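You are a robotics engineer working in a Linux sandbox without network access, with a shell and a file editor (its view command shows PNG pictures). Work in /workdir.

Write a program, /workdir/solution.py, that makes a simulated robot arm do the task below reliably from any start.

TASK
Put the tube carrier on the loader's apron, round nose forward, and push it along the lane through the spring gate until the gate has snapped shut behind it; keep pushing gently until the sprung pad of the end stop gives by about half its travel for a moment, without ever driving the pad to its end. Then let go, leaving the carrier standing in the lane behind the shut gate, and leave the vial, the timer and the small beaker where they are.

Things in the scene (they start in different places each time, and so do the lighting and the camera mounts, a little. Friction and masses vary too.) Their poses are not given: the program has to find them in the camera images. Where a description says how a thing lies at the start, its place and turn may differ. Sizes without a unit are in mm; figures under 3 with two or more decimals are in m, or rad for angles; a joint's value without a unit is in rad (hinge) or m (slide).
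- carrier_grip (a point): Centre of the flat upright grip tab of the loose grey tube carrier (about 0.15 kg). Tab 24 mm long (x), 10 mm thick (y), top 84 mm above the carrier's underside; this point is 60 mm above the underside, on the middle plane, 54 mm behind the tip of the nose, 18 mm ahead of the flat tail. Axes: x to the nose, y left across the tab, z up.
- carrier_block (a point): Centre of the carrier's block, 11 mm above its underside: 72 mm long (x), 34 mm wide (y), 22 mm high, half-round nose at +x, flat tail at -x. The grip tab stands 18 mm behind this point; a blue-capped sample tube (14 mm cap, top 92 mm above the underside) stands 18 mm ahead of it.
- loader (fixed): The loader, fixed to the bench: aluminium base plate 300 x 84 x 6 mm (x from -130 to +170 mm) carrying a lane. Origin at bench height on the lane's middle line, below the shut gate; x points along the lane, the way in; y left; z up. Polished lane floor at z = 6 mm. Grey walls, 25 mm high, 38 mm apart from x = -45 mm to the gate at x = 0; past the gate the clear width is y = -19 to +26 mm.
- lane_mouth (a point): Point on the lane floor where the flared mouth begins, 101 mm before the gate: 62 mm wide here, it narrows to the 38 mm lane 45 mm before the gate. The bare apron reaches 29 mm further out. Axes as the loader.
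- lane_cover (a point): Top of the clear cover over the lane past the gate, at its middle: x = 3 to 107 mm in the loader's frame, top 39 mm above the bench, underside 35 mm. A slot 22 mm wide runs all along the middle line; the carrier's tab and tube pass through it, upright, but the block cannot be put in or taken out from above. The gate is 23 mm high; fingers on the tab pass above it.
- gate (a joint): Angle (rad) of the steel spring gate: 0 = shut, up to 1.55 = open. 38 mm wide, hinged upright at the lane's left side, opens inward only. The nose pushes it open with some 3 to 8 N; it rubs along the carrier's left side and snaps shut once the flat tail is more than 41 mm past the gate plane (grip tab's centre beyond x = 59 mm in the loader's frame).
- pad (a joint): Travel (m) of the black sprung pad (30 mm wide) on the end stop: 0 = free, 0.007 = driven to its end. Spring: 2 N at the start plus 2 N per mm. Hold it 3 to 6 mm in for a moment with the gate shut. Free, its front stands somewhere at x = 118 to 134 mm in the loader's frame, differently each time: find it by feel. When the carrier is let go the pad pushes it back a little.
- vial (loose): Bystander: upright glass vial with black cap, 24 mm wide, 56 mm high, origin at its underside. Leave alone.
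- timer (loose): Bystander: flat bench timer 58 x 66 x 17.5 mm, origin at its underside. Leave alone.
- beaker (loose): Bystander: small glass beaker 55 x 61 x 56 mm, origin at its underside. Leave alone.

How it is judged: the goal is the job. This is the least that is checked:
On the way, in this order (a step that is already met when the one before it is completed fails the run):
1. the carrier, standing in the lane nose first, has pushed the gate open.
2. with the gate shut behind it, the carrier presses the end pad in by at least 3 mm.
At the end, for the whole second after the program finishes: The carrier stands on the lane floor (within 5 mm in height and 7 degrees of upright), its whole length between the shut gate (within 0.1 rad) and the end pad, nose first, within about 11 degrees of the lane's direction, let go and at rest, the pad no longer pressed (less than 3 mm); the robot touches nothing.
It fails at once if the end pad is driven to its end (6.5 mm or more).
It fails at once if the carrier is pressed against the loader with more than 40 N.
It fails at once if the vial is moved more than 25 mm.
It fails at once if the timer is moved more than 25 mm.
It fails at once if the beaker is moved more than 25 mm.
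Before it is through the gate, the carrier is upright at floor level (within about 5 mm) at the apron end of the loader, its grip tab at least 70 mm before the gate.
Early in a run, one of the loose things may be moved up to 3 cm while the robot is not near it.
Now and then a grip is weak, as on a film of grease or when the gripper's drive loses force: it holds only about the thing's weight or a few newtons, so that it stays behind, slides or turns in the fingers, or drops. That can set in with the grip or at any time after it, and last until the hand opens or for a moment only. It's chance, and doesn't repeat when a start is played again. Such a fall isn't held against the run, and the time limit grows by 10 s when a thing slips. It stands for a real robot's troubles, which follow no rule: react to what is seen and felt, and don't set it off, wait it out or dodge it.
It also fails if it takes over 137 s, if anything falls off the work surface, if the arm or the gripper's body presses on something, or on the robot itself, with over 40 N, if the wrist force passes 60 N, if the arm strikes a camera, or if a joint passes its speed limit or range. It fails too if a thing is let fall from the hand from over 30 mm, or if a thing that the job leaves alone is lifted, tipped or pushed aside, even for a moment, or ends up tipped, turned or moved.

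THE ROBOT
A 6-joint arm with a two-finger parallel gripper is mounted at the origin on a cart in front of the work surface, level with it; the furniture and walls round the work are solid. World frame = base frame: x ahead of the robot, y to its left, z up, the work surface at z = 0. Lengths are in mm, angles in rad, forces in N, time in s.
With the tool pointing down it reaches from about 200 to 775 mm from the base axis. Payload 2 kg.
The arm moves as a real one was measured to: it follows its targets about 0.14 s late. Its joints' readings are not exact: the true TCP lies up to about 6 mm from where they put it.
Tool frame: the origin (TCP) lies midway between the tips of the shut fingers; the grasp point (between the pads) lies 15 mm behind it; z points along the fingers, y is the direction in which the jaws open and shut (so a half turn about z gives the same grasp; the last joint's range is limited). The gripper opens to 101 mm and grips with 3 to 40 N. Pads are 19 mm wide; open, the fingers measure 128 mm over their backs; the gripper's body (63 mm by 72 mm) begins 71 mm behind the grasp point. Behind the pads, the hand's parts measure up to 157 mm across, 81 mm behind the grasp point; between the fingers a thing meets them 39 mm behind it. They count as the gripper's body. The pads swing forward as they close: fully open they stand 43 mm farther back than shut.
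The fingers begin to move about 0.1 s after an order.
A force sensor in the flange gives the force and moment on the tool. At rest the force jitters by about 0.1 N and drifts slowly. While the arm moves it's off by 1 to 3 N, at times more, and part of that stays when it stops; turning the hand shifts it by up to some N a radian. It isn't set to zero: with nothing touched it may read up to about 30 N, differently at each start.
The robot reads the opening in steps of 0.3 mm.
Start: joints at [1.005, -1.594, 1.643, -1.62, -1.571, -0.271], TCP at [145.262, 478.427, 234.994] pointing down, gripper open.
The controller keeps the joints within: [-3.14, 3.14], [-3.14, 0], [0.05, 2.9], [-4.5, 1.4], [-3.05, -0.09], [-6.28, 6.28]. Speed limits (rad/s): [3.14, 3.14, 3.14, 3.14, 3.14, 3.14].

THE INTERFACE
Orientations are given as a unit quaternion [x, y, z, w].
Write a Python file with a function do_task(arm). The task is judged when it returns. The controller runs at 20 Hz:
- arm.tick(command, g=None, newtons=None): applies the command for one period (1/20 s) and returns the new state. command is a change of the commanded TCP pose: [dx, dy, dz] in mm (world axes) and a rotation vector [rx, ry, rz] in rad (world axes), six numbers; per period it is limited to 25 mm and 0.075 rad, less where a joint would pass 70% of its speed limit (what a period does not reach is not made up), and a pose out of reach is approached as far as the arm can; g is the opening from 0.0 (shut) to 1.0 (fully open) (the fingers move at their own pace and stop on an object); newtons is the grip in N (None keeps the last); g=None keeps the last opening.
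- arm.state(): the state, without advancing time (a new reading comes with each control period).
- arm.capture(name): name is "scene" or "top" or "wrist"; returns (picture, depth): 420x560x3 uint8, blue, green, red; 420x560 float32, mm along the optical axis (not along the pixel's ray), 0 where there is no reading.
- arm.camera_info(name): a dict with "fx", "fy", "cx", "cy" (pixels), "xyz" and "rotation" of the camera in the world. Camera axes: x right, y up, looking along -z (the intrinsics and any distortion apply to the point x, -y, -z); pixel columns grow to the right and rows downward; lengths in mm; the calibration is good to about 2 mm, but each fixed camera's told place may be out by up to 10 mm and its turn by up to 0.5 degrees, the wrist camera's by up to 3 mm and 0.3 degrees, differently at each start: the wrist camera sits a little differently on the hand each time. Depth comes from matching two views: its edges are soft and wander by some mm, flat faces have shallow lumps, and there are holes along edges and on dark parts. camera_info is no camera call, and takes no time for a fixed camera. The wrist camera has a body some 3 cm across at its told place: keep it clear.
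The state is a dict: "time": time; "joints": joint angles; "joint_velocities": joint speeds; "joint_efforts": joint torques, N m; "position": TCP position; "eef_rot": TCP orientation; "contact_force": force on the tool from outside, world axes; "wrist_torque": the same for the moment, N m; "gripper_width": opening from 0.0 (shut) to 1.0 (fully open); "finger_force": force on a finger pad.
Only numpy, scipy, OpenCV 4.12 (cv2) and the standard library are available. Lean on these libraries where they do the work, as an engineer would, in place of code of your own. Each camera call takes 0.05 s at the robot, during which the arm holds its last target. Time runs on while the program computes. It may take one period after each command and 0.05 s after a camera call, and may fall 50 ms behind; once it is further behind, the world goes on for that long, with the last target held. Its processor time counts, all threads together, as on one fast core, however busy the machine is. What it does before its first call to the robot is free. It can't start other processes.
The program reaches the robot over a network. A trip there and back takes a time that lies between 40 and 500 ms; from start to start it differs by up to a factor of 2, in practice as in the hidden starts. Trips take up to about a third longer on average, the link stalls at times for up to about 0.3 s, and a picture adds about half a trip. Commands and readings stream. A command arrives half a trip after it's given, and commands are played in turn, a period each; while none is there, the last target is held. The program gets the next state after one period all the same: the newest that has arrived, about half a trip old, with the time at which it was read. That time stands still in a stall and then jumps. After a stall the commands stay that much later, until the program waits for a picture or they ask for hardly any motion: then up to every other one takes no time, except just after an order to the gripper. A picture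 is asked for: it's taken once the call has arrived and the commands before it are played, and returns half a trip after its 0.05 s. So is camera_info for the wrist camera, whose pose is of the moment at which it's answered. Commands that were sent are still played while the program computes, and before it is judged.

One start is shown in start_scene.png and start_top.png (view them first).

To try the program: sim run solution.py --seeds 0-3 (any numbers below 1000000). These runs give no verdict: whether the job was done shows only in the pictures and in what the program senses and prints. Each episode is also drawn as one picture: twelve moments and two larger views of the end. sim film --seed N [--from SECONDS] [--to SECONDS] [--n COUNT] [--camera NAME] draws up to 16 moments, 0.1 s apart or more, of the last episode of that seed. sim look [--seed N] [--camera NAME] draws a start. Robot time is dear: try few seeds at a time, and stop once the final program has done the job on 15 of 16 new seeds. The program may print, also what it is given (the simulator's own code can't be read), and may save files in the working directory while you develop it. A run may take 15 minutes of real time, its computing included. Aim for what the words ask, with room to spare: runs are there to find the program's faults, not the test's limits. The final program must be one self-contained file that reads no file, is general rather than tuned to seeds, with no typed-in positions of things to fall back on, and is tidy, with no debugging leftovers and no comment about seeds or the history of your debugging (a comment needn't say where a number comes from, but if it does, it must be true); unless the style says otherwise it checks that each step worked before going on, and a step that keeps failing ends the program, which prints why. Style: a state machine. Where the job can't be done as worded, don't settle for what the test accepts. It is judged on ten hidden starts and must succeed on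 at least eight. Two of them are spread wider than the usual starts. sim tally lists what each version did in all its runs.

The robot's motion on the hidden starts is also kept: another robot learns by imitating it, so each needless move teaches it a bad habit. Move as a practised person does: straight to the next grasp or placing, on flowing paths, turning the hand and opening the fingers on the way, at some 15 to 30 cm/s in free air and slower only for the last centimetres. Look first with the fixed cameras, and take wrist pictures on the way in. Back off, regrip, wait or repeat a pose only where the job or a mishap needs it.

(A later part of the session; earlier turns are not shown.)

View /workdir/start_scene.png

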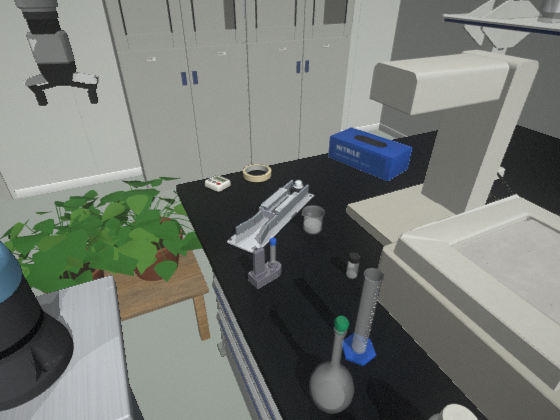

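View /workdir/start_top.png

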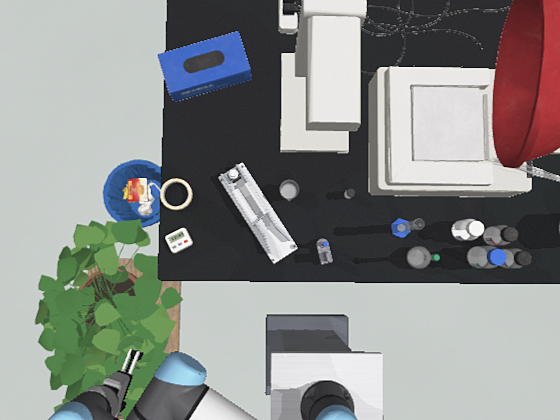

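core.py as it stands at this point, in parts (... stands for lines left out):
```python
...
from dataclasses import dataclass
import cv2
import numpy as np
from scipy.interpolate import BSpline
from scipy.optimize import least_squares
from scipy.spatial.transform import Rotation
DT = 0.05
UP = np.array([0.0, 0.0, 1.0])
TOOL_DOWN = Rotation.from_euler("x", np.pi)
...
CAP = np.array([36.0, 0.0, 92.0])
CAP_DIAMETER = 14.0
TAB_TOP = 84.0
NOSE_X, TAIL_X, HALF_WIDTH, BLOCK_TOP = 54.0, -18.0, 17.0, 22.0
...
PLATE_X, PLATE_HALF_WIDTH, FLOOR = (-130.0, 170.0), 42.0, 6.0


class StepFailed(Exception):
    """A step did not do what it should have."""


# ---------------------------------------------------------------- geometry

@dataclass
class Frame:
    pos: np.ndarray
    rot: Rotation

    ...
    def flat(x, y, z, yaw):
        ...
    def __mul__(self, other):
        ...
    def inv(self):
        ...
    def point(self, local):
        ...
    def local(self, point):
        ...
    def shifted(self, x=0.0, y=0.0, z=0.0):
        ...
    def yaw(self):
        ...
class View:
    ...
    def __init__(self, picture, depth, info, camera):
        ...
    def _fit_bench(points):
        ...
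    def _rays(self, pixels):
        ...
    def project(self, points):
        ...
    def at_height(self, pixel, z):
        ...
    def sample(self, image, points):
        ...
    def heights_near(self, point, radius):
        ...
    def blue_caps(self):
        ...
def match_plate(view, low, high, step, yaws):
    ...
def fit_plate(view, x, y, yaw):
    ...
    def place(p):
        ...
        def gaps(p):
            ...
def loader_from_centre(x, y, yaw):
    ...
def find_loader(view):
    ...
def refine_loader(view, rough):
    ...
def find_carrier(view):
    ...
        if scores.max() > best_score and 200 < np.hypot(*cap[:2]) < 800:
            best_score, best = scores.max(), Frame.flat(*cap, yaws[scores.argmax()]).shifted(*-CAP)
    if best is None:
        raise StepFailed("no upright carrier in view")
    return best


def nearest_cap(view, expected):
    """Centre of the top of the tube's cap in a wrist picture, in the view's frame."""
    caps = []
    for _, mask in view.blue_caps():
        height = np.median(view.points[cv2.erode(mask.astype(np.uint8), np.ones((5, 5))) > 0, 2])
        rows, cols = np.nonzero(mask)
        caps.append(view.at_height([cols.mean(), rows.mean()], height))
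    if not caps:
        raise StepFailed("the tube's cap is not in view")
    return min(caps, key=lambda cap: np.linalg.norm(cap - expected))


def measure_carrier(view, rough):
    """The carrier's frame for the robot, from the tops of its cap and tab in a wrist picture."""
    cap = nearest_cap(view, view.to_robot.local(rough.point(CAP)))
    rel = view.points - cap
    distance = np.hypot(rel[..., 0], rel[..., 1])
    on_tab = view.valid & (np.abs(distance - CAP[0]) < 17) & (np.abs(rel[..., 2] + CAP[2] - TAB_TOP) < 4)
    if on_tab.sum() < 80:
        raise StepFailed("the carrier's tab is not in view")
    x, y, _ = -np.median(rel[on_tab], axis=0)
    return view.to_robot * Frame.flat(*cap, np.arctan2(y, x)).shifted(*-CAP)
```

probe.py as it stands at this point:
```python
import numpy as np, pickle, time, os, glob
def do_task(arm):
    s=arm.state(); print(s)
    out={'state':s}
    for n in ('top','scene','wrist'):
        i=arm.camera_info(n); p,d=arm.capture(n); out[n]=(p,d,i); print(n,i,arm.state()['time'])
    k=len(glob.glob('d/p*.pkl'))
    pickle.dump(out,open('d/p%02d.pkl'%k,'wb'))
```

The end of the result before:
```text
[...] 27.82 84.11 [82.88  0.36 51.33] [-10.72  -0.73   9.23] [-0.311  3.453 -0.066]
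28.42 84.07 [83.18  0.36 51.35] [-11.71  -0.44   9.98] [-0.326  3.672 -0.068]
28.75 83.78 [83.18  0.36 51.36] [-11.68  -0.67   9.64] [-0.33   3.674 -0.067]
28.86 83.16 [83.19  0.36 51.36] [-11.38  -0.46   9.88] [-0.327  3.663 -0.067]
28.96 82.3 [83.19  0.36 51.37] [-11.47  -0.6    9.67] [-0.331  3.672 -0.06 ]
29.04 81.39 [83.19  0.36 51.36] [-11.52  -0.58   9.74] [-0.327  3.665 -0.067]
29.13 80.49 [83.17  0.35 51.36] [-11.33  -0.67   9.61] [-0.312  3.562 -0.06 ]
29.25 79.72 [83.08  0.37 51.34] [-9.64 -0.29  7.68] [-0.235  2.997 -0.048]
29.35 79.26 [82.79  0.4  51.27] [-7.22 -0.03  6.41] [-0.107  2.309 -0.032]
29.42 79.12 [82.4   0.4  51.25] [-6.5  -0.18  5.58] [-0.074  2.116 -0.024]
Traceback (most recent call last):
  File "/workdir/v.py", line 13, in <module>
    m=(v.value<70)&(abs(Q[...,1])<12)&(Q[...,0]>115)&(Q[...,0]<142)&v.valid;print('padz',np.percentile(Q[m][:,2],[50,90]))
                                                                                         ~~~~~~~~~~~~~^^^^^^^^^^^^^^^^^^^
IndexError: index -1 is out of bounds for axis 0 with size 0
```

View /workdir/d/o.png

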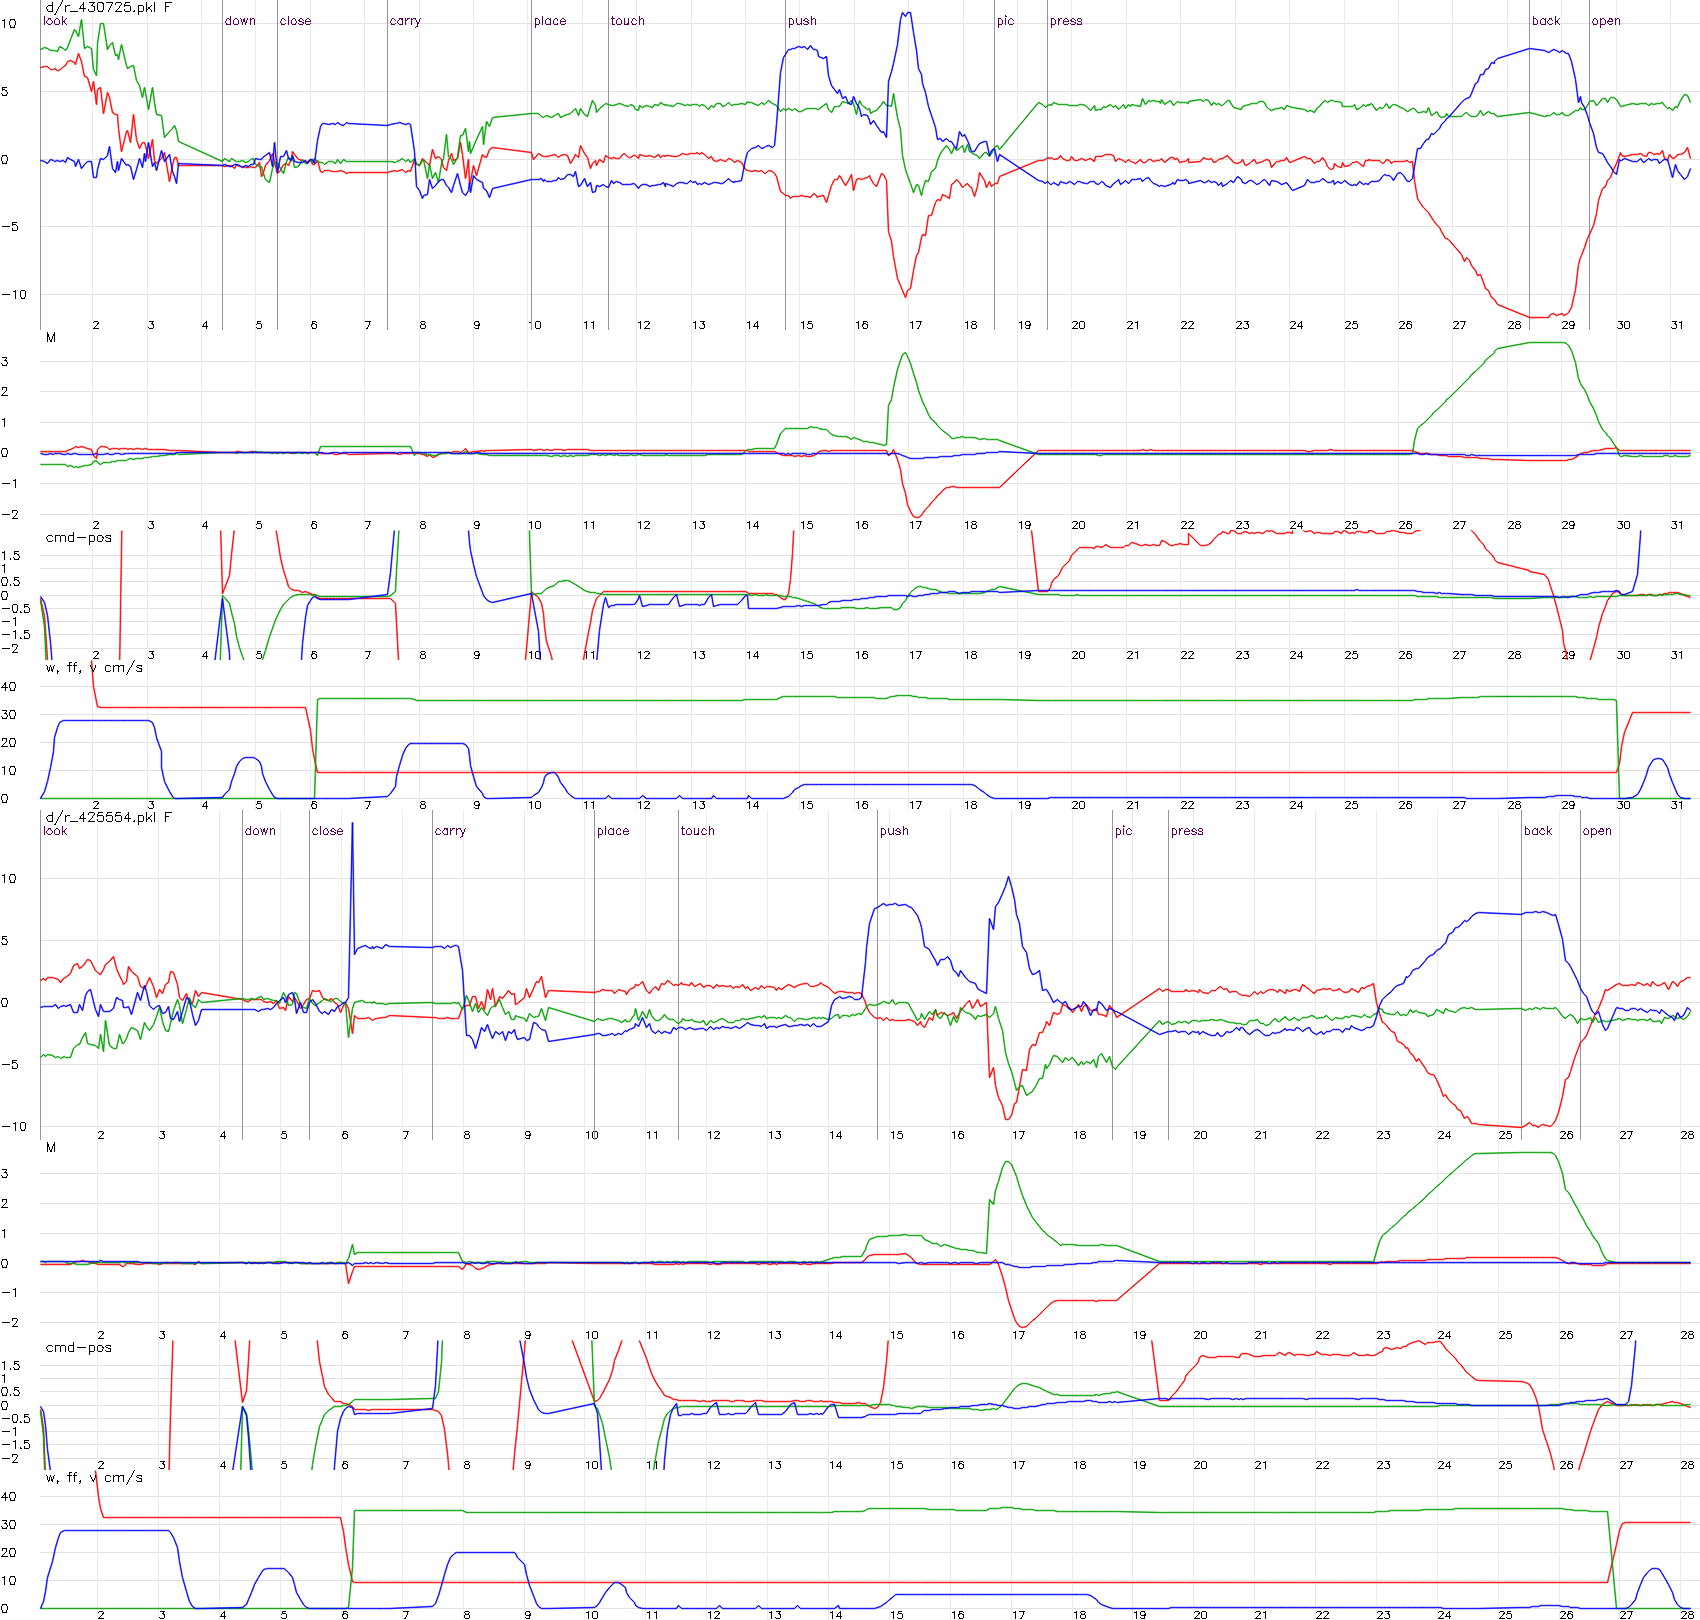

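```bash
cd /workdir; cat > v.py <<'E'
from core import *
import pickle,sys
def tcp(s): return Frame(np.array(s['position']),Rotation.from_quat(s['eef_rot'])*TOOL_DOWN)
rows=[]
for fn in sys.argv[1:]:
    D=pickle.load(open(fn,'rb'));i=D['info']['wrist'];mount=tcp(D['s0']).inv()*Frame(i['xyz'],Rotation.from_quat(i['rotation']))
    it=D['info']['top'];L=find_loader(View(*D['pics'][0][1:3],it,Frame(it['xyz'],Rotation.from_quat(it['rotation']))))
    r=[]
    for j in (3,4,5,6):
        n,p,d,s,_=D['pics'][j];v=View(p,d,i,tcp(s)*mount);L=refine_loader(v,L);l=v.to_robot.inv()*L
        if j==3: LL=L;s0=s;continue
        xs=np.arange(110,150,.1);X,Y=np.meshgrid(xs,[-13.5,-13,13,13.5]);pr=v.sample(v.value,l.point(np.dstack([X,Y,X*0+26])))
        pr=pr.mean(0);print(j,'padfront',xs[np.argmax(pr<pr.min()+25)],pr.min(),'cap',l.local(nearest_cap(v,l.point([100,0,98]))).round(2))
        X,Y=np.meshgrid(np.arange(-20,175,.33),np.arange(45,-45,-.33));r.append(cv2.remap(p,v.project(l.point(np.dstack([X,Y,X*0+26]))).astype(np.float32),None,1))
        h=cv2.remap(l.local(v.points)[...,2].astype(np.float32),v.project(l.point(np.dstack([X,Y,X*0+26]))).astype(np.float32),None,0)
        r[-1]=np.vstack([r[-1],cv2.applyColorMap(np.clip(h*5,0,255).astype(np.uint8),cv2.COLORMAP_TURBO)])
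    rows.append(np.hstack(r))
    T=[t for t in D['ticks'] if t['tag'] in('push','pic')];F0=s0['contact_force'];M0=s0['wrist_torque']
    for t in T:
        F=LL.rot.inv().apply(t['contact_force']-F0);M=LL.rot.inv().apply(t['wrist_torque']-M0);x=LL.local(t['position'])
        if -62<x[0]<5: print(round(t['time'],2),x.round(2),F.round(1),M.round(2),round(t['finger_force'],1))
cv2.imwrite('d/o.png',np.vstack(rows))
E
python3 v.py d/r_430725.pkl d/r_425554.pkl
```

View /workdir/d/o.png

```text
4 padfront 131.89999999999876 38.658203 cap [97.25  0.87 97.72]
5 padfront 135.39999999999856 37.21924 cap [119.71   1.01  97.83]
6 padfront 132.09999999999874 39.92334 cap [114.29   0.89  97.89]
16.49 [-59.74  -0.96  50.8 ] [-1.1  0.8  3.5] [-0.02  0.37 -0.  ] 35.6
16.54 [-57.27  -0.99  50.8 ] [-1.2  1.   3.6] [-0.01  0.35 -0.  ] 35.6
16.59 [-54.79  -1.04  50.81] [-1.6  0.7  3.2] [-0.01  0.35 -0.  ] 35.6
16.63 [-52.87  -1.06  50.79] [-5.4  0.7  7.3] [-0.16  1.65 -0.03] 36.1
16.68 [-50.95  -1.09  50.8 ] [-6.1  0.6  8.1] [-0.12  1.85 -0.01] 36.1
16.72 [-48.97  -1.06  50.81] [-7.2  1.6  8.6] [0.03 2.23 0.01] 36.3
16.79 [-45.39  -1.1   50.85] [-8.9 -0.2 10.1] [-0.31  2.8  -0.01] 36.6
16.84 [-42.99  -1.21  50.86] [-9.4 -1.1 11.9] [-0.64  3.12 -0.04] 36.7
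16.89 [-40.57  -1.38  50.87] [-9.8 -3.  12.4] [-1.08  3.31 -0.07] 36.8
16.93 [-38.51  -1.53  50.88] [-10.2  -4.   12.1] [-1.43  3.36 -0.1 ] 36.8
16.98 [-36.01  -1.73  50.9 ] [-9.8 -4.4 12.4] [-1.78  3.24 -0.13] 36.7
17.03 [-33.49  -1.91  50.9 ] [-9.6 -5.  12.4] [-2.02  3.02 -0.15] 36.5
17.09 [-30.51  -2.07  50.92] [-8.3 -5.7 10.9] [-2.18  2.69 -0.16] 36.3
17.14 [-27.96  -2.17  50.91] [-7.2 -5.1  9.6] [-2.22  2.38 -0.16] 36.1
17.18 [-25.85  -2.23  50.9 ] [-6.9 -5.2  8.3] [-2.19  2.13 -0.17] 36.0
17.23 [-23.31  -2.27  50.9 ] [-5.9 -5.9  7.8] [-2.12  1.88 -0.16] 35.9
17.26 [-22.06  -2.28  50.89] [-5.6 -5.5  7.1] [-2.08  1.77 -0.16] 35.9
17.31 [-19.54  -2.3   50.88] [-5.7 -4.8  6.5] [-1.95  1.57 -0.14] 35.8
17.37 [-16.61  -2.31  50.86] [-4.2 -4.9  5.5] [-1.84  1.35 -0.14] 35.7
17.43 [-13.69  -2.31  50.86] [-4.2 -4.1  4.8] [-1.7   1.2  -0.13] 35.6
17.48 [-10.78  -2.32  50.85] [-3.3 -3.9  3.9] [-1.59  1.07 -0.12] 35.5
17.53 [-8.3  -2.33 50.85] [-3.  -3.3  3. ] [-1.49  0.97 -0.11] 35.5
17.57 [-6.22 -2.32 50.85] [-3.1 -2.9  3.1] [-1.42  0.9  -0.11] 35.5
17.62 [-3.75 -2.35 50.84] [-2.7 -2.6  2.8] [-1.34  0.83 -0.09] 35.4
17.69 [-0.42 -2.35 50.83] [-2.8 -2.2  3.1] [-1.21  0.73 -0.09] 35.4
17.74 [ 2.05 -2.38 50.82] [-3.  -2.6  2.9] [-1.22  0.65 -0.08] 35.3
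17.79 [ 4.55 -2.41 50.83] [-1.9 -2.8  2.9] [-1.21  0.57 -0.08] 35.2
4 padfront 123.79999999999922 83.41528 cap [98.82  1.1  97.39]
5 padfront 127.19999999999902 80.75488 cap [111.78   1.11  97.43]
6 padfront 123.79999999999922 83.11865 cap [106.27   1.48  97.45]
16.6 [-57.32  -3.2   50.71] [-0.6  0.2  3.1] [-0.02  0.29  0.  ] 34.7
16.65 [-54.88  -3.22  50.71] [-6.6 -0.   9.1] [-0.03  2.09  0.  ] 35.6
16.71 [-52.22  -3.28  50.76] [-5.9  0.3  8.2] [0.07 1.95 0.01] 35.4
16.75 [-50.23  -3.26  50.78] [-7.3  0.8 10.1] [0.13 2.39 0.03] 35.6
16.79 [-48.25  -3.31  50.8 ] [-8.3 -0.1 10.4] [-0.03  2.72  0.02] 35.6
16.86 [-45.04  -3.47  50.85] [-8.9 -1.  11.2] [-0.42  3.16  0.  ] 35.9
16.91 [-42.61  -3.64  50.89] [-10.   -2.8  11.7] [-0.8   3.37 -0.04] 36.0
16.96 [-40.16  -3.82  50.92] [-10.   -3.7  12.5] [-1.22  3.38 -0.07] 35.9
17.0 [-38.1   -3.98  50.94] [-9.7 -4.3 11.7] [-1.54  3.28 -0.1 ] 35.8
17.05 [-35.58  -4.15  50.97] [-8.8 -5.2 10.7] [-1.84  3.05 -0.12] 35.7
17.08 [-33.9   -4.24  50.98] [-8.7 -5.8  9.5] [-1.98  2.89 -0.13] 35.6
17.14 [-30.95  -4.34  50.98] [-7.4 -5.6  8.7] [-2.12  2.54 -0.14] 35.4
17.19 [-28.42  -4.39  50.97] [-6.  -5.5  6.9] [-2.15  2.25 -0.14] 35.3
17.26 [-25.05  -4.42  50.96] [-6.1 -6.3  6.4] [-2.1   1.9  -0.15] 35.1
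17.31 [-22.54  -4.39  50.94] [-4.5 -6.1  5.1] [-2.01  1.69 -0.14] 35.1
17.36 [-20.03  -4.38  50.93] [-4.1 -6.   4.6] [-1.92  1.49 -0.13] 35.1
17.4 [-17.93  -4.35  50.93] [-4.1 -5.5  4.7] [-1.83  1.36 -0.13] 35.0
17.46 [-15.02  -4.32  50.9 ] [-3.  -4.9  4.9] [-1.7   1.19 -0.12] 34.9
17.51 [-12.52  -4.27  50.89] [-3.  -4.9  3.4] [-1.61  1.08 -0.12] 34.8
17.56 [-10.02  -4.25  50.88] [-2.5 -3.8  3.4] [-1.51  0.99 -0.1 ] 34.8
17.58 [-8.79 -4.23 50.86] [-2.1 -4.1  3.4] [-1.47  0.94 -0.1 ] 34.7
17.63 [-6.3  -4.21 50.86] [-2.5 -3.8  3. ] [-1.38  0.86 -0.09] 34.7
17.7 [-2.98 -4.17 50.85] [-1.4 -3.   2.4] [-1.28  0.78 -0.09] 34.7
17.76 [-0.08 -4.16 50.84] [-1.6 -3.1  2.6] [-1.24  0.67 -0.07] 34.6
17.81 [ 2.41 -4.17 50.84] [-1.4 -3.4  2.4] [-1.23  0.58 -0.08] 34.6
17.85 [ 4.48 -4.19 50.84] [-0.8 -3.6  2.3] [-1.23  0.61 -0.07] 34.5
```

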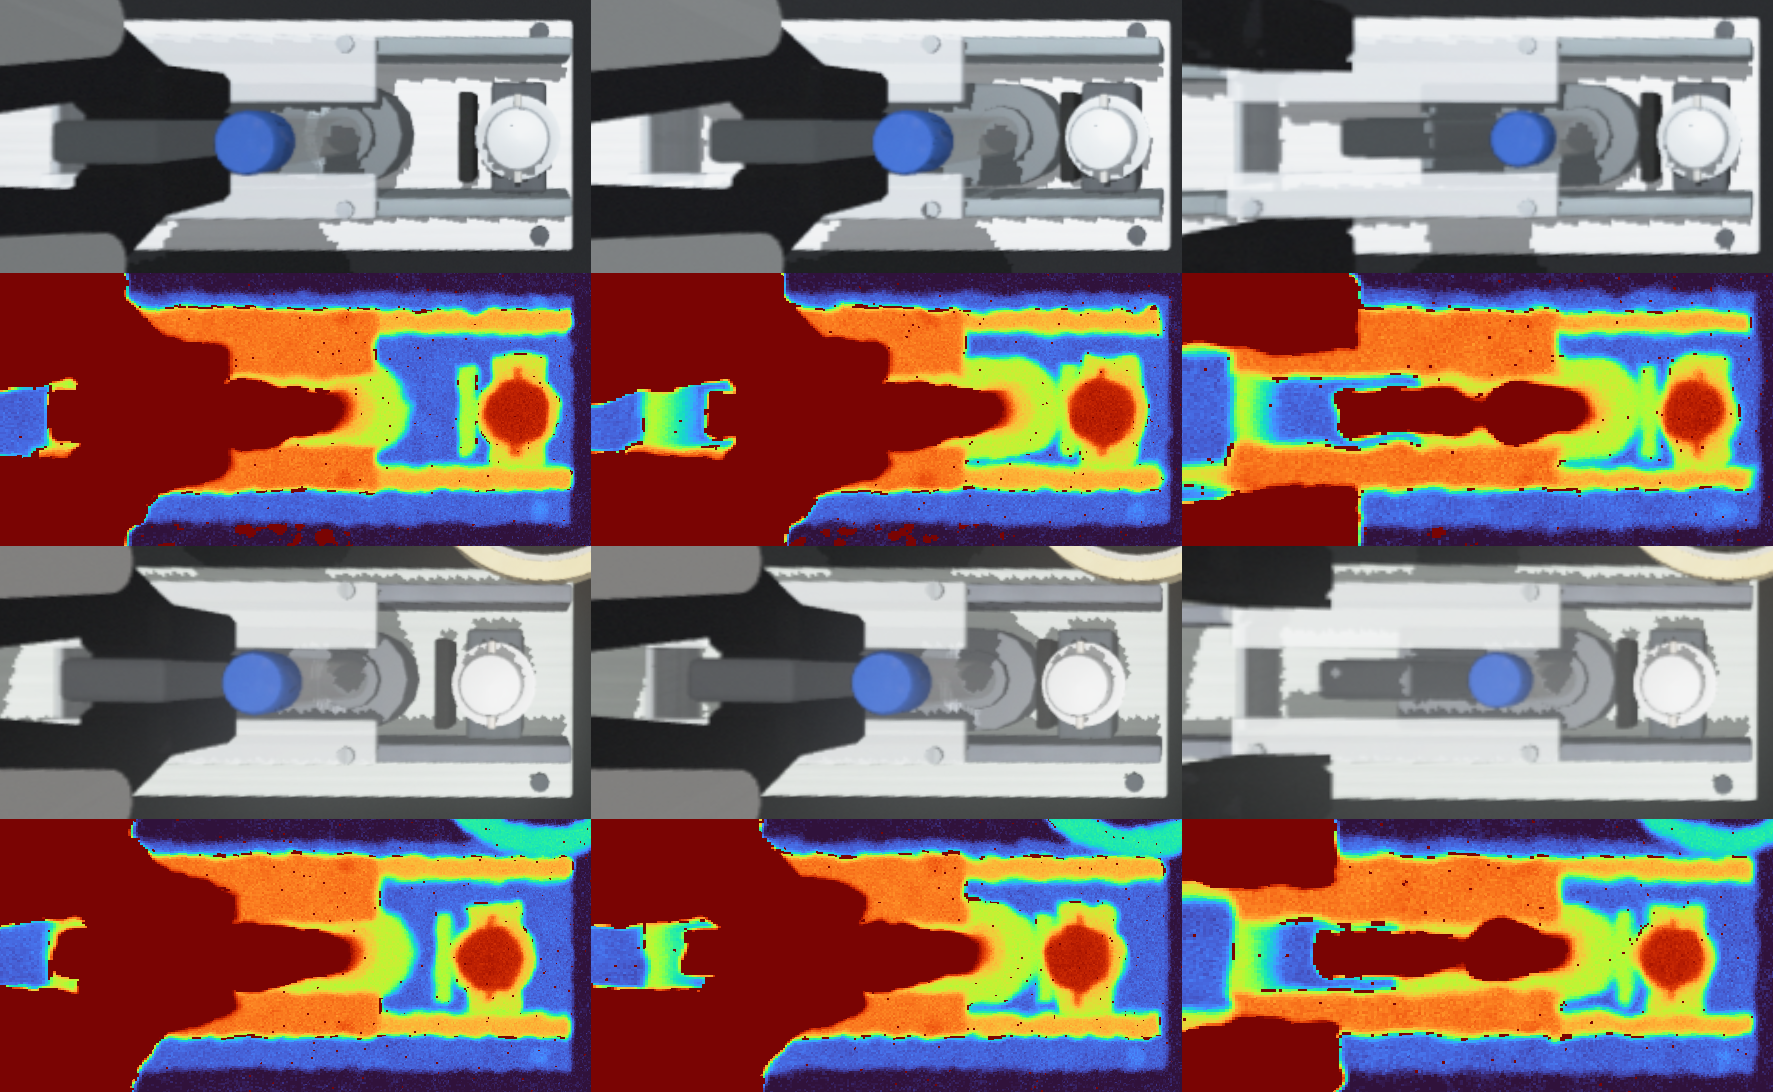

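```bash
cd /workdir; python3 - <<'E'
s=open('core.py').read()
a=s.index("# ---------------------------------------------------------------- geometry")
b=s.index("def nearest_cap")
head='''"""Puts the tube carrier on the loader, pushes it through the gate, presses the end pad and lets go.

Lengths are in mm, forces in N.  Every frame has x forward (the carrier's nose, the way into the
lane) and z up; so has the hand's frame, whose origin is the TCP and whose +x side bears the camera.
"""
from collections import Counter
from dataclasses import dataclass
from enum import Enum, auto

import cv2
import numpy as np
from scipy.interpolate import BSpline
from scipy.optimize import least_squares
from scipy.spatial.transform import Rotation

DT = 0.05
UP = np.array([0.0, 0.0, 1.0])

# Carrier, in a frame on its underside below the middle of the tab.
CAP = np.array([36.0, 0.0, 92.0])
CAP_DIAMETER = 14.0
NOSE_X, TAIL_X, HALF_WIDTH, BLOCK_TOP = 54.0, -18.0, 17.0, 22.0

# Loader, in its own frame.
PLATE_X, PLATE_HALF_WIDTH, FLOOR = (-130.0, 170.0), 42.0, 6.0
PAD_TOP, PAD_LAST_X = 26.0, 134.0
PAD_PRELOAD, PAD_RATE = 2.0, 2.0

# Places of the tab along the lane.
APRON_X = -105.0            # the carrier is put down here
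GATE_X = (-56.0, 5.0)       # over this stretch the gate pushes the nose back
THROUGH_X = 61.0            # the gate has shut, the pad is still ahead

# Hand.
TOOL_DOWN = Rotation.from_euler("x", np.pi)
FULL_OPENING, OPENING = 101.0, 32.0
GRIP_FORCE, YIELDING_GRIP = 40.0, 6.0
GRIP_HEIGHT = 45.0          # TCP above the carrier's underside
LOOK_HEIGHT = 130.0         # TCP above the carrier's underside, for a picture of it
CARRY_HEIGHT = 70.0         # underside above the bench: over the beaker and the vial
SLIP = 3.0                  # a carrier that has moved this far in the fingers is gripped anew
LEVER = 0.318               # m: wrist moment per newton on the carrier's block
FORCE_LIMIT = 25.0

# Pressing the pad.
PAD_DEPTH, PAD_ENOUGH = 4.0, 3.2
PAD_SHARE = 0.79            # share of the push that the floor's friction leaves for the pad
ARM_GIVE = 1.2              # the hand lags its target by up to this much under the pad's load
PAD_MAX_STROKE = 7.0        # of the hand's target, from first touch

MAX_FAILURES = 3            # of any one step


class StepFailed(Exception):
    """A step did not do what it should have."""


'''
tail='''def nearest_cap(view, expected):
    """Centre of the top of the tube's cap in a wrist picture, in the view's frame."""
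    caps = []
    for pixel, mask in view.blue_caps():
        middle = cv2.erode(mask.astype(np.uint8), np.ones((5, 5))) > 0
        if middle.any():
            caps.append(view.at_height(pixel, np.median(view.points[middle, 2])))
    if not caps:
        raise StepFailed("the tube's cap is not in view")
    return min(caps, key=lambda cap: np.linalg.norm(cap - expected))


def measure_carrier(view, rough):
    """The carrier's frame for the robot, from the tops of its cap and tab in a wrist picture."""
    cap = nearest_cap(view, view.to_robot.local(rough.point(CAP)))
    if cap[2] < CAP[2] - 12:
        raise StepFailed("the carrier has fallen over")
    rel = view.points[view.valid] - cap
    rel = rel[(np.abs(np.hypot(rel[:, 0], rel[:, 1]) - CAP[0]) < 16) & (np.abs(rel[:, 2] + 8) < 16)]
    if len(rel) < 100:
        raise StepFailed("the carrier's tab is not in view")
    x, y, _ = -np.median(rel[rel[:, 2] > np.percentile(rel[:, 2], 90) - 4], axis=0)
    return view.to_robot * Frame.flat(*cap, np.arctan2(y, x)).shifted(*-CAP)


def pad_front(view, loader, nose_x):
    """Where along the lane the black pad begins, seen on both sides of the round nose."""
    x, y = np.meshgrid(np.arange(min(nose_x, PAD_LAST_X) - 4, PAD_LAST_X + 10, 0.1), [-13.5, -13, 13, 13.5])
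    probes = (view.to_robot.inv() * loader).point(np.dstack([x, y, np.full(x.shape, PAD_TOP)]))
    profile = view.sample(view.value, probes).mean(axis=0)
    return x[0, np.argmax(profile < profile.min() + 22)]


def gate_is_shut(view, loader):
    """Whether the gate stands across the middle of the lane."""
    x, y, z = (view.to_robot.inv() * loader).local(view.points[view.valid]).T
    return np.sum((np.abs(x) < 5) & (np.abs(y) < 8) & (np.abs(z - 22) < 8)) > 25


# ------------------------------------------------------------------- robot

class Robot:
    """The arm, with the pose it was last sent to, smooth moves and a zeroed force sensor."""

    def __init__(self, arm):
        self.arm = arm
        self.state = arm.state()
        self.target = self.hand
        self.wrist_info = arm.camera_info("wrist")
        self.mount = self.hand.inv() * self._camera(self.wrist_info)
        self.zero()

    @staticmethod
    def _camera(info):
        return Frame(np.array(info["xyz"], float), Rotation.from_quat(info["rotation"]))

    @property
    def hand(self):
        """The measured pose, which is some tenths of a second behind the target."""
        return Frame(np.array(self.state["position"], float), Rotation.from_quat(self.state["eef_rot"]) * TOOL_DOWN)

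    @property
    def opening(self):
        return self.state["gripper_width"] * FULL_OPENING

    @property
    def grips_tab(self):
        return 7 < self.opening < 13 and self.state["finger_force"] > GRIP_FORCE / 2

    def zero(self):
        self.rest_force = np.array(self.state["contact_force"])
        self.rest_torque = np.array(self.state["wrist_torque"])

    @property
    def load(self):
        """Force on the carrier as (backward, leftward, upward).

        The level parts are taken from the moment, which is far less noisy than the force.
        """
        to_hand = self.target.rot.inv()
        torque = to_hand.apply(self.state["wrist_torque"] - self.rest_torque)
        return torque[1] / LEVER, torque[0] / LEVER, self.state["contact_force"][2] - self.rest_force[2]

    def step(self, target, opening=None, newtons=None):
        command = np.r_[target.pos - self.target.pos, (target.rot * self.target.rot.inv()).as_rotvec()]
        self.state = self.arm.tick(command, None if opening is None else opening / FULL_OPENING, newtons)
        self.target = target

    def wait_for(self, condition, seconds, opening=None, newtons=None):
        for _ in range(round(seconds / DT)):
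            self.step(self.target, opening, newtons)
            if condition():
                return True
        return False

    def move(self, goal, speed, via=(), opening=None, newtons=None, stop=lambda: False):
        """Flows to the goal, rounding the via points; brakes on its path once stop() is true."""
        start, start_force = self.target, np.array(self.state["contact_force"])
        corners = np.array([start.pos, *via, goal.pos])
        degree = min(2, len(corners) - 1)
        knots = np.r_[[0] * degree, np.linspace(0, 1, len(corners) - degree + 1), [1] * degree]
        path = BSpline(knots, corners, degree)(np.linspace(0, 1, 200))
        length = np.r_[0, np.cumsum(np.linalg.norm(np.diff(path, axis=0), axis=1))]
        turn = (goal.rot * start.rot.inv()).as_rotvec()
        periods = int(max(length[-1] / speed, np.linalg.norm(turn) / 1.1) / DT) + 1
        ramp = np.hanning(11)[1:-1]
        ramp /= ramp.sum()
        drive = np.ones(periods) / periods
        for k in range(periods + len(ramp) - 1):
            if stop():
                drive[k:] = 0
            done = np.convolve(drive, ramp)[:k + 1].sum()
            pos = np.array([np.interp(done * length[-1], length, axis) for axis in path.T])
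            self.step(Frame(pos, Rotation.from_rotvec(done * turn) * start.rot), opening, newtons)
            if np.linalg.norm(self.state["contact_force"] - start_force) > FORCE_LIMIT:
                self.step(Frame(self.hand.pos, self.target.rot))
                raise StepFailed("the hand ran into something")
            if not drive[max(0, k + 2 - len(ramp)):].any():
                break

    def look(self, camera="wrist"):
        if camera != "wrist":
            info = self.arm.camera_info(camera)
            return View(*self.arm.capture(camera), info, self._camera(info))
        self.wait_for(lambda: False, 0.15)
        picture, depth = self.arm.capture(camera)
        self.state = self.arm.state()
        return View(picture, depth, self.wrist_info, self.hand * self.mount)


# ----------------------------------------------------------- state machine

class State(Enum):
    SURVEY = auto()
    APPROACH = auto()
    GRASP = auto()
    CARRY = auto()
    PLACE = auto()
    PUSH = auto()
    PRESS = auto()
    RELEASE = auto()
    VERIFY = auto()
    SET_DOWN = auto()
    LET_GO = auto()
    DONE = auto()


# Where to go on from when a step fails.
RECOVERY = {
    State.SURVEY: State.SURVEY,
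    State.APPROACH: State.SURVEY,
    State.GRASP: State.LET_GO,
    State.CARRY: State.SET_DOWN,
    State.PLACE: State.LET_GO,
    State.PUSH: State.LET_GO,
    State.PRESS: State.LET_GO,
    State.RELEASE: State.RELEASE,
    State.VERIFY: State.APPROACH,
    State.SET_DOWN: State.LET_GO,
    State.LET_GO: State.LET_GO,
}


class Job:
    """One method for each state; it returns the next state or raises StepFailed."""

    def __init__(self, arm):
        self.robot = Robot(arm)
        self.loader = None          # latest sight of the loader
        self.lane = None            # the line to travel along, once the wrist camera has seen it
        self.lane_yaw = None
        self.carrier = None         # latest knowledge of the carrier
        self.cap = CAP - GRIP_HEIGHT * UP       # the cap in the hand's frame
        self.pad_x = None           # front of the free pad
        self.pad_depth = PAD_DEPTH

    def run(self):
        state, failures = State.SURVEY, Counter()
        while state is not State.DONE:
            try:
                state = getattr(self, state.name.lower())()
            except StepFailed as failure:
                failures[state] += 1
                self.say(f"{state.name} failed: {failure}")
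                if failures[state] > MAX_FAILURES:
                    self.say(f"giving up, {state.name} keeps failing")
                    return
                state = RECOVERY[state]

    def say(self, text):
        print(f"[{self.robot.state['time']:5.1f} s] {text}")

    def tab_x(self, hand):
        """Place of the held tab along the lane."""
        return self.lane.local(hand.pos)[0] + self.cap[0] - CAP[0]

    def hand_at(self, tab_x, lift=0.0):
        """Pose of the hand that stands the held carrier on the lane's middle line."""
        return Frame(self.lane.point(CAP - self.cap + [tab_x, 0, FLOOR + lift]), self.loader.rot)

    def in_lane(self, carrier):
        if self.lane is None:
            return False
        on_lane = self.lane.inv() * carrier
        x, y, z = on_lane.pos
        return APRON_X - 15 < x < 100 and abs(y) < 6 and abs(z - FLOOR) < 3 and abs(on_lane.yaw) < 0.15

    def check_grip(self, view):
        """Finds the carrier in the hand, and fails if it has slipped there."""
        hand = view.to_robot.inv() * self.robot.hand
        self.cap = hand.local(nearest_cap(view, hand.point(self.cap)))
        back, _, down = CAP - GRIP_HEIGHT * UP - self.cap
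        if max(abs(back), abs(down)) > SLIP:
            raise StepFailed(f"the carrier has slipped {back:.0f} mm back and {down:.0f} mm down")
        if not self.robot.grips_tab:
            raise StepFailed("the grip has gone weak")

    def open_hand(self):
        robot = self.robot
        if not robot.wait_for(lambda: robot.opening > 18, 2.0, OPENING, GRIP_FORCE):
            raise StepFailed("the fingers do not open")

    def survey(self):
        """Finds the loader and the carrier with the fixed cameras."""
        view = self.robot.look("top")
        if self.loader is None:
            self.loader = find_loader(view)
            self.lane_yaw = self.loader.yaw
        try:
            self.carrier = find_carrier(view)
        except StepFailed:
            self.carrier = find_carrier(self.robot.look("scene"))
        return State.APPROACH

    def approach(self):
        """Goes above the carrier and measures it with the wrist camera."""
        robot = self.robot
        goal = self.carrier.shifted(x=-5, z=LOOK_HEIGHT)
        rise = [np.r_[robot.target.pos[:2], goal.pos[2]]] * 2 if robot.target.pos[2] < 110 else []
        robot.move(goal, 280, rise, OPENING)
        self.carrier = measure_carrier(robot.look(), self.carrier)
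        return State.GRASP

    def grasp(self):
        robot = self.robot
        in_lane = self.in_lane(self.carrier)
        # The sideways place of a held cap shows how far the camera sits off its told place.
        self.cap = np.array([CAP[0], np.clip(self.cap[1], -4, 4), CAP[2] - GRIP_HEIGHT])
        goal = self.carrier.shifted(y=-self.cap[1], z=GRIP_HEIGHT)
        if in_lane:
            goal.rot = self.loader.rot
        robot.move(goal, 160, [goal.point([0, 0, 70]), goal.point([0, 0, 45])])
        robot.wait_for(lambda: robot.opening < OPENING - 5, 1.5, 0.0, GRIP_FORCE)
        robot.zero()
        if not robot.wait_for(lambda: robot.grips_tab, 1.0):
            raise StepFailed("no firm grip on the tab")
        return State.PUSH if in_lane else State.CARRY

    def carry(self):
        """Lifts the carrier to above the apron, and looks at the loader and the grip from there."""
        robot = self.robot
        goal = self.loader.shifted(x=APRON_X - 5, z=GRIP_HEIGHT + CARRY_HEIGHT)
        # Straight up at first, so that the fingers leave a carrier that stays behind cleanly.
        above = np.r_[robot.target.pos[:2], goal.pos[2] + 3]
        onward = above + (goal.pos - above) * min(1.0, 60 / np.linalg.norm(goal.pos - above))

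        def lost():
            if robot.opening > 7:
                self.carrier = Frame(np.r_[robot.hand.pos[:2], self.carrier.pos[2]], robot.hand.rot)
            return robot.opening <= 7

        robot.move(goal, 230, [above - 45 * UP, above, onward], stop=lost)
        if lost():
            raise StepFailed("the carrier has left the fingers")
        view = robot.look()
        robot.zero()
        self.loader = refine_loader(view, self.loader)
        # The wrist camera shares the hand's error in turn, so it lines the carrier up with the lane;
        # the top camera tells better which way the arm has to travel.
        turn = Rotation.from_euler("z", self.lane_yaw - self.loader.yaw)
        self.lane = Frame(self.loader.point([APRON_X, 0, 0]), turn * self.loader.rot).shifted(x=-APRON_X)
        self.check_grip(view)
        return State.PLACE

    def place(self):
        robot = self.robot
        goal = self.hand_at(APRON_X, lift=-0.4)
        robot.move(goal, 130, [goal.point([0, 0, 50]), goal.point([0, 0, 30])])
        if not robot.grips_tab:
            raise StepFailed("the grip has gone weak")
        return State.PUSH

    def slide(self, feel_gate):
        """Slides the carrier up the lane, yielding to floor and walls; False if it feels wrong."""
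        robot = self.robot
        speed = 0.0
        while (left := THROUGH_X - self.tab_x(robot.target)) > 0.05:
            push, side, up = robot.load
            if max(abs(push), abs(side), up) > FORCE_LIMIT:
                robot.step(Frame(robot.hand.pos, robot.target.rot))
                raise StepFailed("the carrier is jammed")
            # A push that stays light where the gate resists most means that the tab is sliding.
            felt_x = self.tab_x(robot.hand)
            too_light = -51 < felt_x < -35 and push < np.interp(felt_x, [-51, -45], [4.0, 5.5])
            if (feel_gate and too_light) or not robot.grips_tab:
                return False
            x = THROUGH_X - left
            speed = min(speed + 10, np.interp(x, [-72, -57, -36, -20], [70, 22, 22, 70]), np.sqrt(300 * left))
            off_line = self.lane.local(robot.target.pos)[1] + self.cap[1]
            sideways = 0.12 * (side - np.clip(side, -8, 2)) - 1.5 * (off_line - np.clip(off_line, -1.5, 1.5))
            # Pushed at the tab, the carrier leans on its nose about as hard as it is held back.
            upward = 0.07 * (up - max(push, 0) - 2)
            advance = self.lane.rot.apply([min(speed * DT, left), sideways * DT, upward * DT])
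            robot.step(Frame(robot.target.pos + advance, robot.target.rot))
        return True

    def push(self):
        """Pushes the carrier through the gate; a picture decides whether the grip has held."""
        if not self.slide(feel_gate=True):
            self.check_grip(self.robot.look())
            if not self.slide(feel_gate=False):
                raise StepFailed("the grip has gone weak")
        view = self.robot.look()
        self.check_grip(view)
        loader = refine_loader(view, self.loader)
        self.pad_x = pad_front(view, loader, loader.local(self.robot.hand.point(self.cap))[0] + NOSE_X - CAP[0])
        return State.PRESS

    def press(self):
        """Feels for the pad and presses it in.

        The readings come late, so the target never leads the last one by more than the pad has
        yet to give: the hand comes to rest at the right depth however late they are.
        """
        robot = self.robot
        x = self.tab_x(robot.target)
        last_x, touched = PAD_LAST_X - NOSE_X + PAD_MAX_STROKE + 2, False
        for _ in range(round(10 / DT)):
            felt_x = self.tab_x(robot.hand)
            depth = max(0.0, (PAD_SHARE * robot.load[0] - PAD_PRELOAD) / PAD_RATE)
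            if depth > 0.5 and not touched:
                last_x, touched = felt_x - depth + PAD_MAX_STROKE, True
            if depth >= self.pad_depth or x >= last_x - 0.01 or not robot.grips_tab:
                break
            advance = np.clip(min(felt_x + self.pad_depth - depth + ARM_GIVE, last_x) - x, 0, 10 * DT)
            robot.step(Frame(robot.target.pos + self.lane.rot.apply([advance, 0, 0]), robot.target.rot))
            x += advance
        view = robot.look()
        loader = refine_loader(view, self.loader)
        felt = (PAD_SHARE * robot.load[0] - PAD_PRELOAD) / PAD_RATE
        seen = pad_front(view, loader, self.pad_x + 2) - self.pad_x
        self.say(f"pad pressed in: {felt:.1f} mm by feel, {seen:.1f} mm by sight")
        if min(felt, seen) < PAD_ENOUGH:
            if felt > self.pad_depth - 0.3:
                self.pad_depth = PAD_DEPTH + 0.7
            raise StepFailed("the pad has not given enough")
        if not gate_is_shut(view, loader):
            raise StepFailed("the gate is not shut")
        return State.RELEASE

    def ease_off(self):
        """Backs out of the spring of the pad or the gate, which would fling a freed carrier."""
        robot = self.robot
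        x = self.tab_x(robot.target)
        back = 0.0
        if GATE_X[0] < x < GATE_X[1]:
            back = x - GATE_X[0] + 2
        elif x > THROUGH_X and robot.load[0] > PAD_PRELOAD:
            back = min(robot.load[0] / PAD_RATE, PAD_MAX_STROKE)
        if back:
            robot.move(robot.target.shifted(x=-back), 50)

    def release(self):
        robot = self.robot
        self.ease_off()
        self.open_hand()
        self.carrier = robot.target.shifted(z=-GRIP_HEIGHT)
        robot.move(self.carrier.shifted(z=LOOK_HEIGHT), 180)
        return State.VERIFY

    def verify(self):
        view = self.robot.look()
        self.carrier = measure_carrier(view, self.carrier)
        loader = refine_loader(view, self.loader)
        on_lane = loader.inv() * self.carrier
        x, y, z = on_lane.pos
        if not (self.in_lane(self.carrier) and x + TAIL_X > 0 and x + NOSE_X < self.pad_x + 2):
            raise StepFailed("the carrier does not stand free between the gate and the pad")
        if not gate_is_shut(view, loader):
            raise StepFailed("the gate is not shut")
        self.say(f"done: gate shut, nose {self.pad_x - x - NOSE_X:.1f} mm from the free pad, "
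                 f"{y:.1f} mm and {np.degrees(on_lane.yaw):.1f} degrees off the lane's middle line")
        return State.DONE

    def set_down(self):
        """Stands a carrier that hangs badly in the fingers on the apron."""
        robot = self.robot
        if robot.opening <= 7:
            return State.APPROACH
        if self.lane is None:
            return State.CARRY
        goal = self.loader.shifted(APRON_X, -np.clip(self.cap[1], -4, 4), FLOOR + GRIP_HEIGHT)
        sag = np.clip(CAP[2] - GRIP_HEIGHT - self.cap[2], 0, 45)
        near = goal.shifted(z=sag + 4)
        robot.move(near, 100, [np.r_[near.pos[:2], robot.target.pos[2]]])
        # A light grip lets the floor push the carrier upright in the fingers.
        robot.move(goal, 30, newtons=YIELDING_GRIP)
        self.cap[[0, 2]] = CAP[0], CAP[2] - GRIP_HEIGHT
        return State.LET_GO

    def let_go(self):
        """Frees the carrier where it stands, to grip it anew."""
        robot = self.robot
        self.carrier = robot.target.shifted(x=self.cap[0] - CAP[0], z=-GRIP_HEIGHT)
        if self.in_lane(self.carrier):
            self.ease_off()
            self.carrier = robot.target.shifted(x=self.cap[0] - CAP[0], z=-GRIP_HEIGHT)
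        self.open_hand()
        return State.APPROACH


def do_task(arm):
    Job(arm).run()
'''
open('solution.py','w').write(head+s[a:b]+tail)
E
cat >> rec.py <<'E'
for _n in State:
    if hasattr(Job,_n.name.lower()):
        def _w(f,n):
            def g(s):
                s.robot.arm.tag=n; return f(s)
            return g
        setattr(Job,_n.name.lower(),_w(getattr(Job,_n.name.lower()),_n.name.lower()))
E
cat > v.py <<'E'
from solution import *
import pickle,sys
def mk(p,d,i): return View(p,d,i,Frame(i['xyz'],Rotation.from_quat(i['rotation'])))
f=lambda F:(F.pos.round(1).tolist(),float(round(np.degrees(F.yaw),2)))
def tcp(s): return Frame(np.array(s['position']),Rotation.from_quat(s['eef_rot'])*TOOL_DOWN)
for k in range(8):
    D=pickle.load(open('d/p%02d.pkl'%k,'rb'))
    try: print(f(find_carrier(mk(*D['top']))),f(find_carrier(mk(*D['scene']))))
    except StepFailed as e: print(k,e)
for fn in sys.argv[1:]:
    D=pickle.load(open(fn,'rb'));i=D['info']['wrist'];mount=tcp(D['s0']).inv()*Frame(i['xyz'],Rotation.from_quat(i['rotation']))
    v=mk(*D['pics'][0][1:3],D['info']['top']);L=find_loader(v);C=find_carrier(v)
    V=[View(p,d,i,tcp(s)*mount) for n,p,d,s,_ in D['pics'][1:]]
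    print(f(measure_carrier(V[0],C)))
    for v,nx in zip(V[3:],(115,126,126)):
        l=refine_loader(v,L);print(pad_front(v,l,nx),gate_is_shut(v,l))
    print(f(l.inv()*measure_carrier(v,l)))
E
python3 v.py d/r_430725.pkl d/r_425554.pkl
```

```text
([522.9, 12.7, 0.0], 12.0) ([511.7, 9.8, 0.0], 8.0)
([490.0, 1.4, -0.0], 16.0) ([500.3, -14.4, 0.0], 32.0)
([508.2, 46.8, -0.0], -24.0) ([501.5, 35.8, 0.0], -32.0)
([532.2, 5.1, -0.0], -16.0) ([522.3, 6.9, 0.0], -20.0)
([448.9, -108.9, 0.0], 8.0) ([451.7, -113.5, 0.0], 8.0)
([474.2, -117.5, 0.0], -8.0) ([478.0, -114.9, 0.0], -12.0)
([483.6, -52.6, 0.0], -4.0) ([485.0, -52.1, 0.0], -12.0)
([462.7, -76.6, 0.0], 36.0) ([464.4, -75.8, 0.0], 36.0)
([507.0, 45.3, 4.8], -22.09)
131.9999999999988 False
135.39999999999924 True
132.19999999999942 True
([78.3, 0.5, 5.9], 0.6)
([519.6, -9.6, 5.4], 13.99)
123.79999999999927 False
127.1999999999997 True
123.7999999999999 True
([70.2, 1.8, 5.4], -0.63)
```

```bash
cd /workdir; python3 - <<'E'
s=open('solution.py').read()
s=s.replace('''        if not gate_is_shut(view, loader):
            raise StepFailed("the gate is not shut")
        return State.RELEASE''','''        return State.RELEASE''')
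open('solution.py','w').write(s)
E
cat solution.py rec.py > dev.py; sim run dev.py --seeds 2-5
```

```text
seed 2: ran (36.08 s, 0.15 s of it while the program computed)
  peaks (forces smoothed over 0.04 s; joint_speed as a share of its limit): {'wrist_N': 37.62, 'joint_speed': 0.22}
  printed:
    [  9.2 s] CARRY failed: the carrier has slipped -3 mm back and 9 mm down
    [ 18.1 s] PUSH failed: the carrier has slipped 3 mm back and -1 mm down
    [ 31.4 s] pad pressed in: 4.3 mm by feel, 3.9 mm by sight
    [ 34.5 s] done: gate shut, nose 0.9 mm from the free pad, 0.1 mm and 0.6 degrees off the lane's middle line
    log d/r_415333.pkl
seed 3: ran (20.07 s, 0.15 s of it while the program computed)
  peaks (forces smoothed over 0.04 s; joint_speed as a share of its limit): {'wrist_N': 17.68, 'joint_speed': 0.22}
  printed:
    [ 15.8 s] pad pressed in: 4.4 mm by feel, 3.7 mm by sight
    [ 18.5 s] done: gate shut, nose 0.8 mm from the free pad, 2.0 mm and -0.2 degrees off the lane's middle line
    log d/r_430118.pkl
seed 4: ran (24.0 s, 0.14 s of it while the program computed)
  peaks (forces smoothed over 0.04 s; joint_speed as a share of its limit): {'wrist_N': 16.27, 'joint_speed': 0.26}
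  printed:
    [ 19.4 s] pad pressed in: 4.3 mm by feel, 4.1 mm by sight
    [ 22.4 s] done: gate shut, nose 0.3 mm from the free pad, 1.0 mm and -0.4 degrees off the lane's middle line
    log d/r_428565.pkl
seed 5: ran (23.62 s, 0.14 s of it while the program computed)
  peaks (forces smoothed over 0.04 s; joint_speed as a share of its limit): {'wrist_N': 16.58, 'joint_speed': 0.25}
  printed:
    [ 18.9 s] pad pressed in: 4.3 mm by feel, 3.8 mm by sight
    [ 22.0 s] done: gate shut, nose 0.8 mm from the free pad, 0.5 mm and 0.7 degrees off the lane's middle line
    log d/r_404241.pkl
seed 2 drawn, picture: /workdir/pics/film_18_2.png
seed 3 drawn, picture: /workdir/pics/film_18_3.png
seed 4 drawn, picture: /workdir/pics/film_18_4.png
seed 5 drawn, picture: /workdir/pics/film_18_5.png
4 run
```

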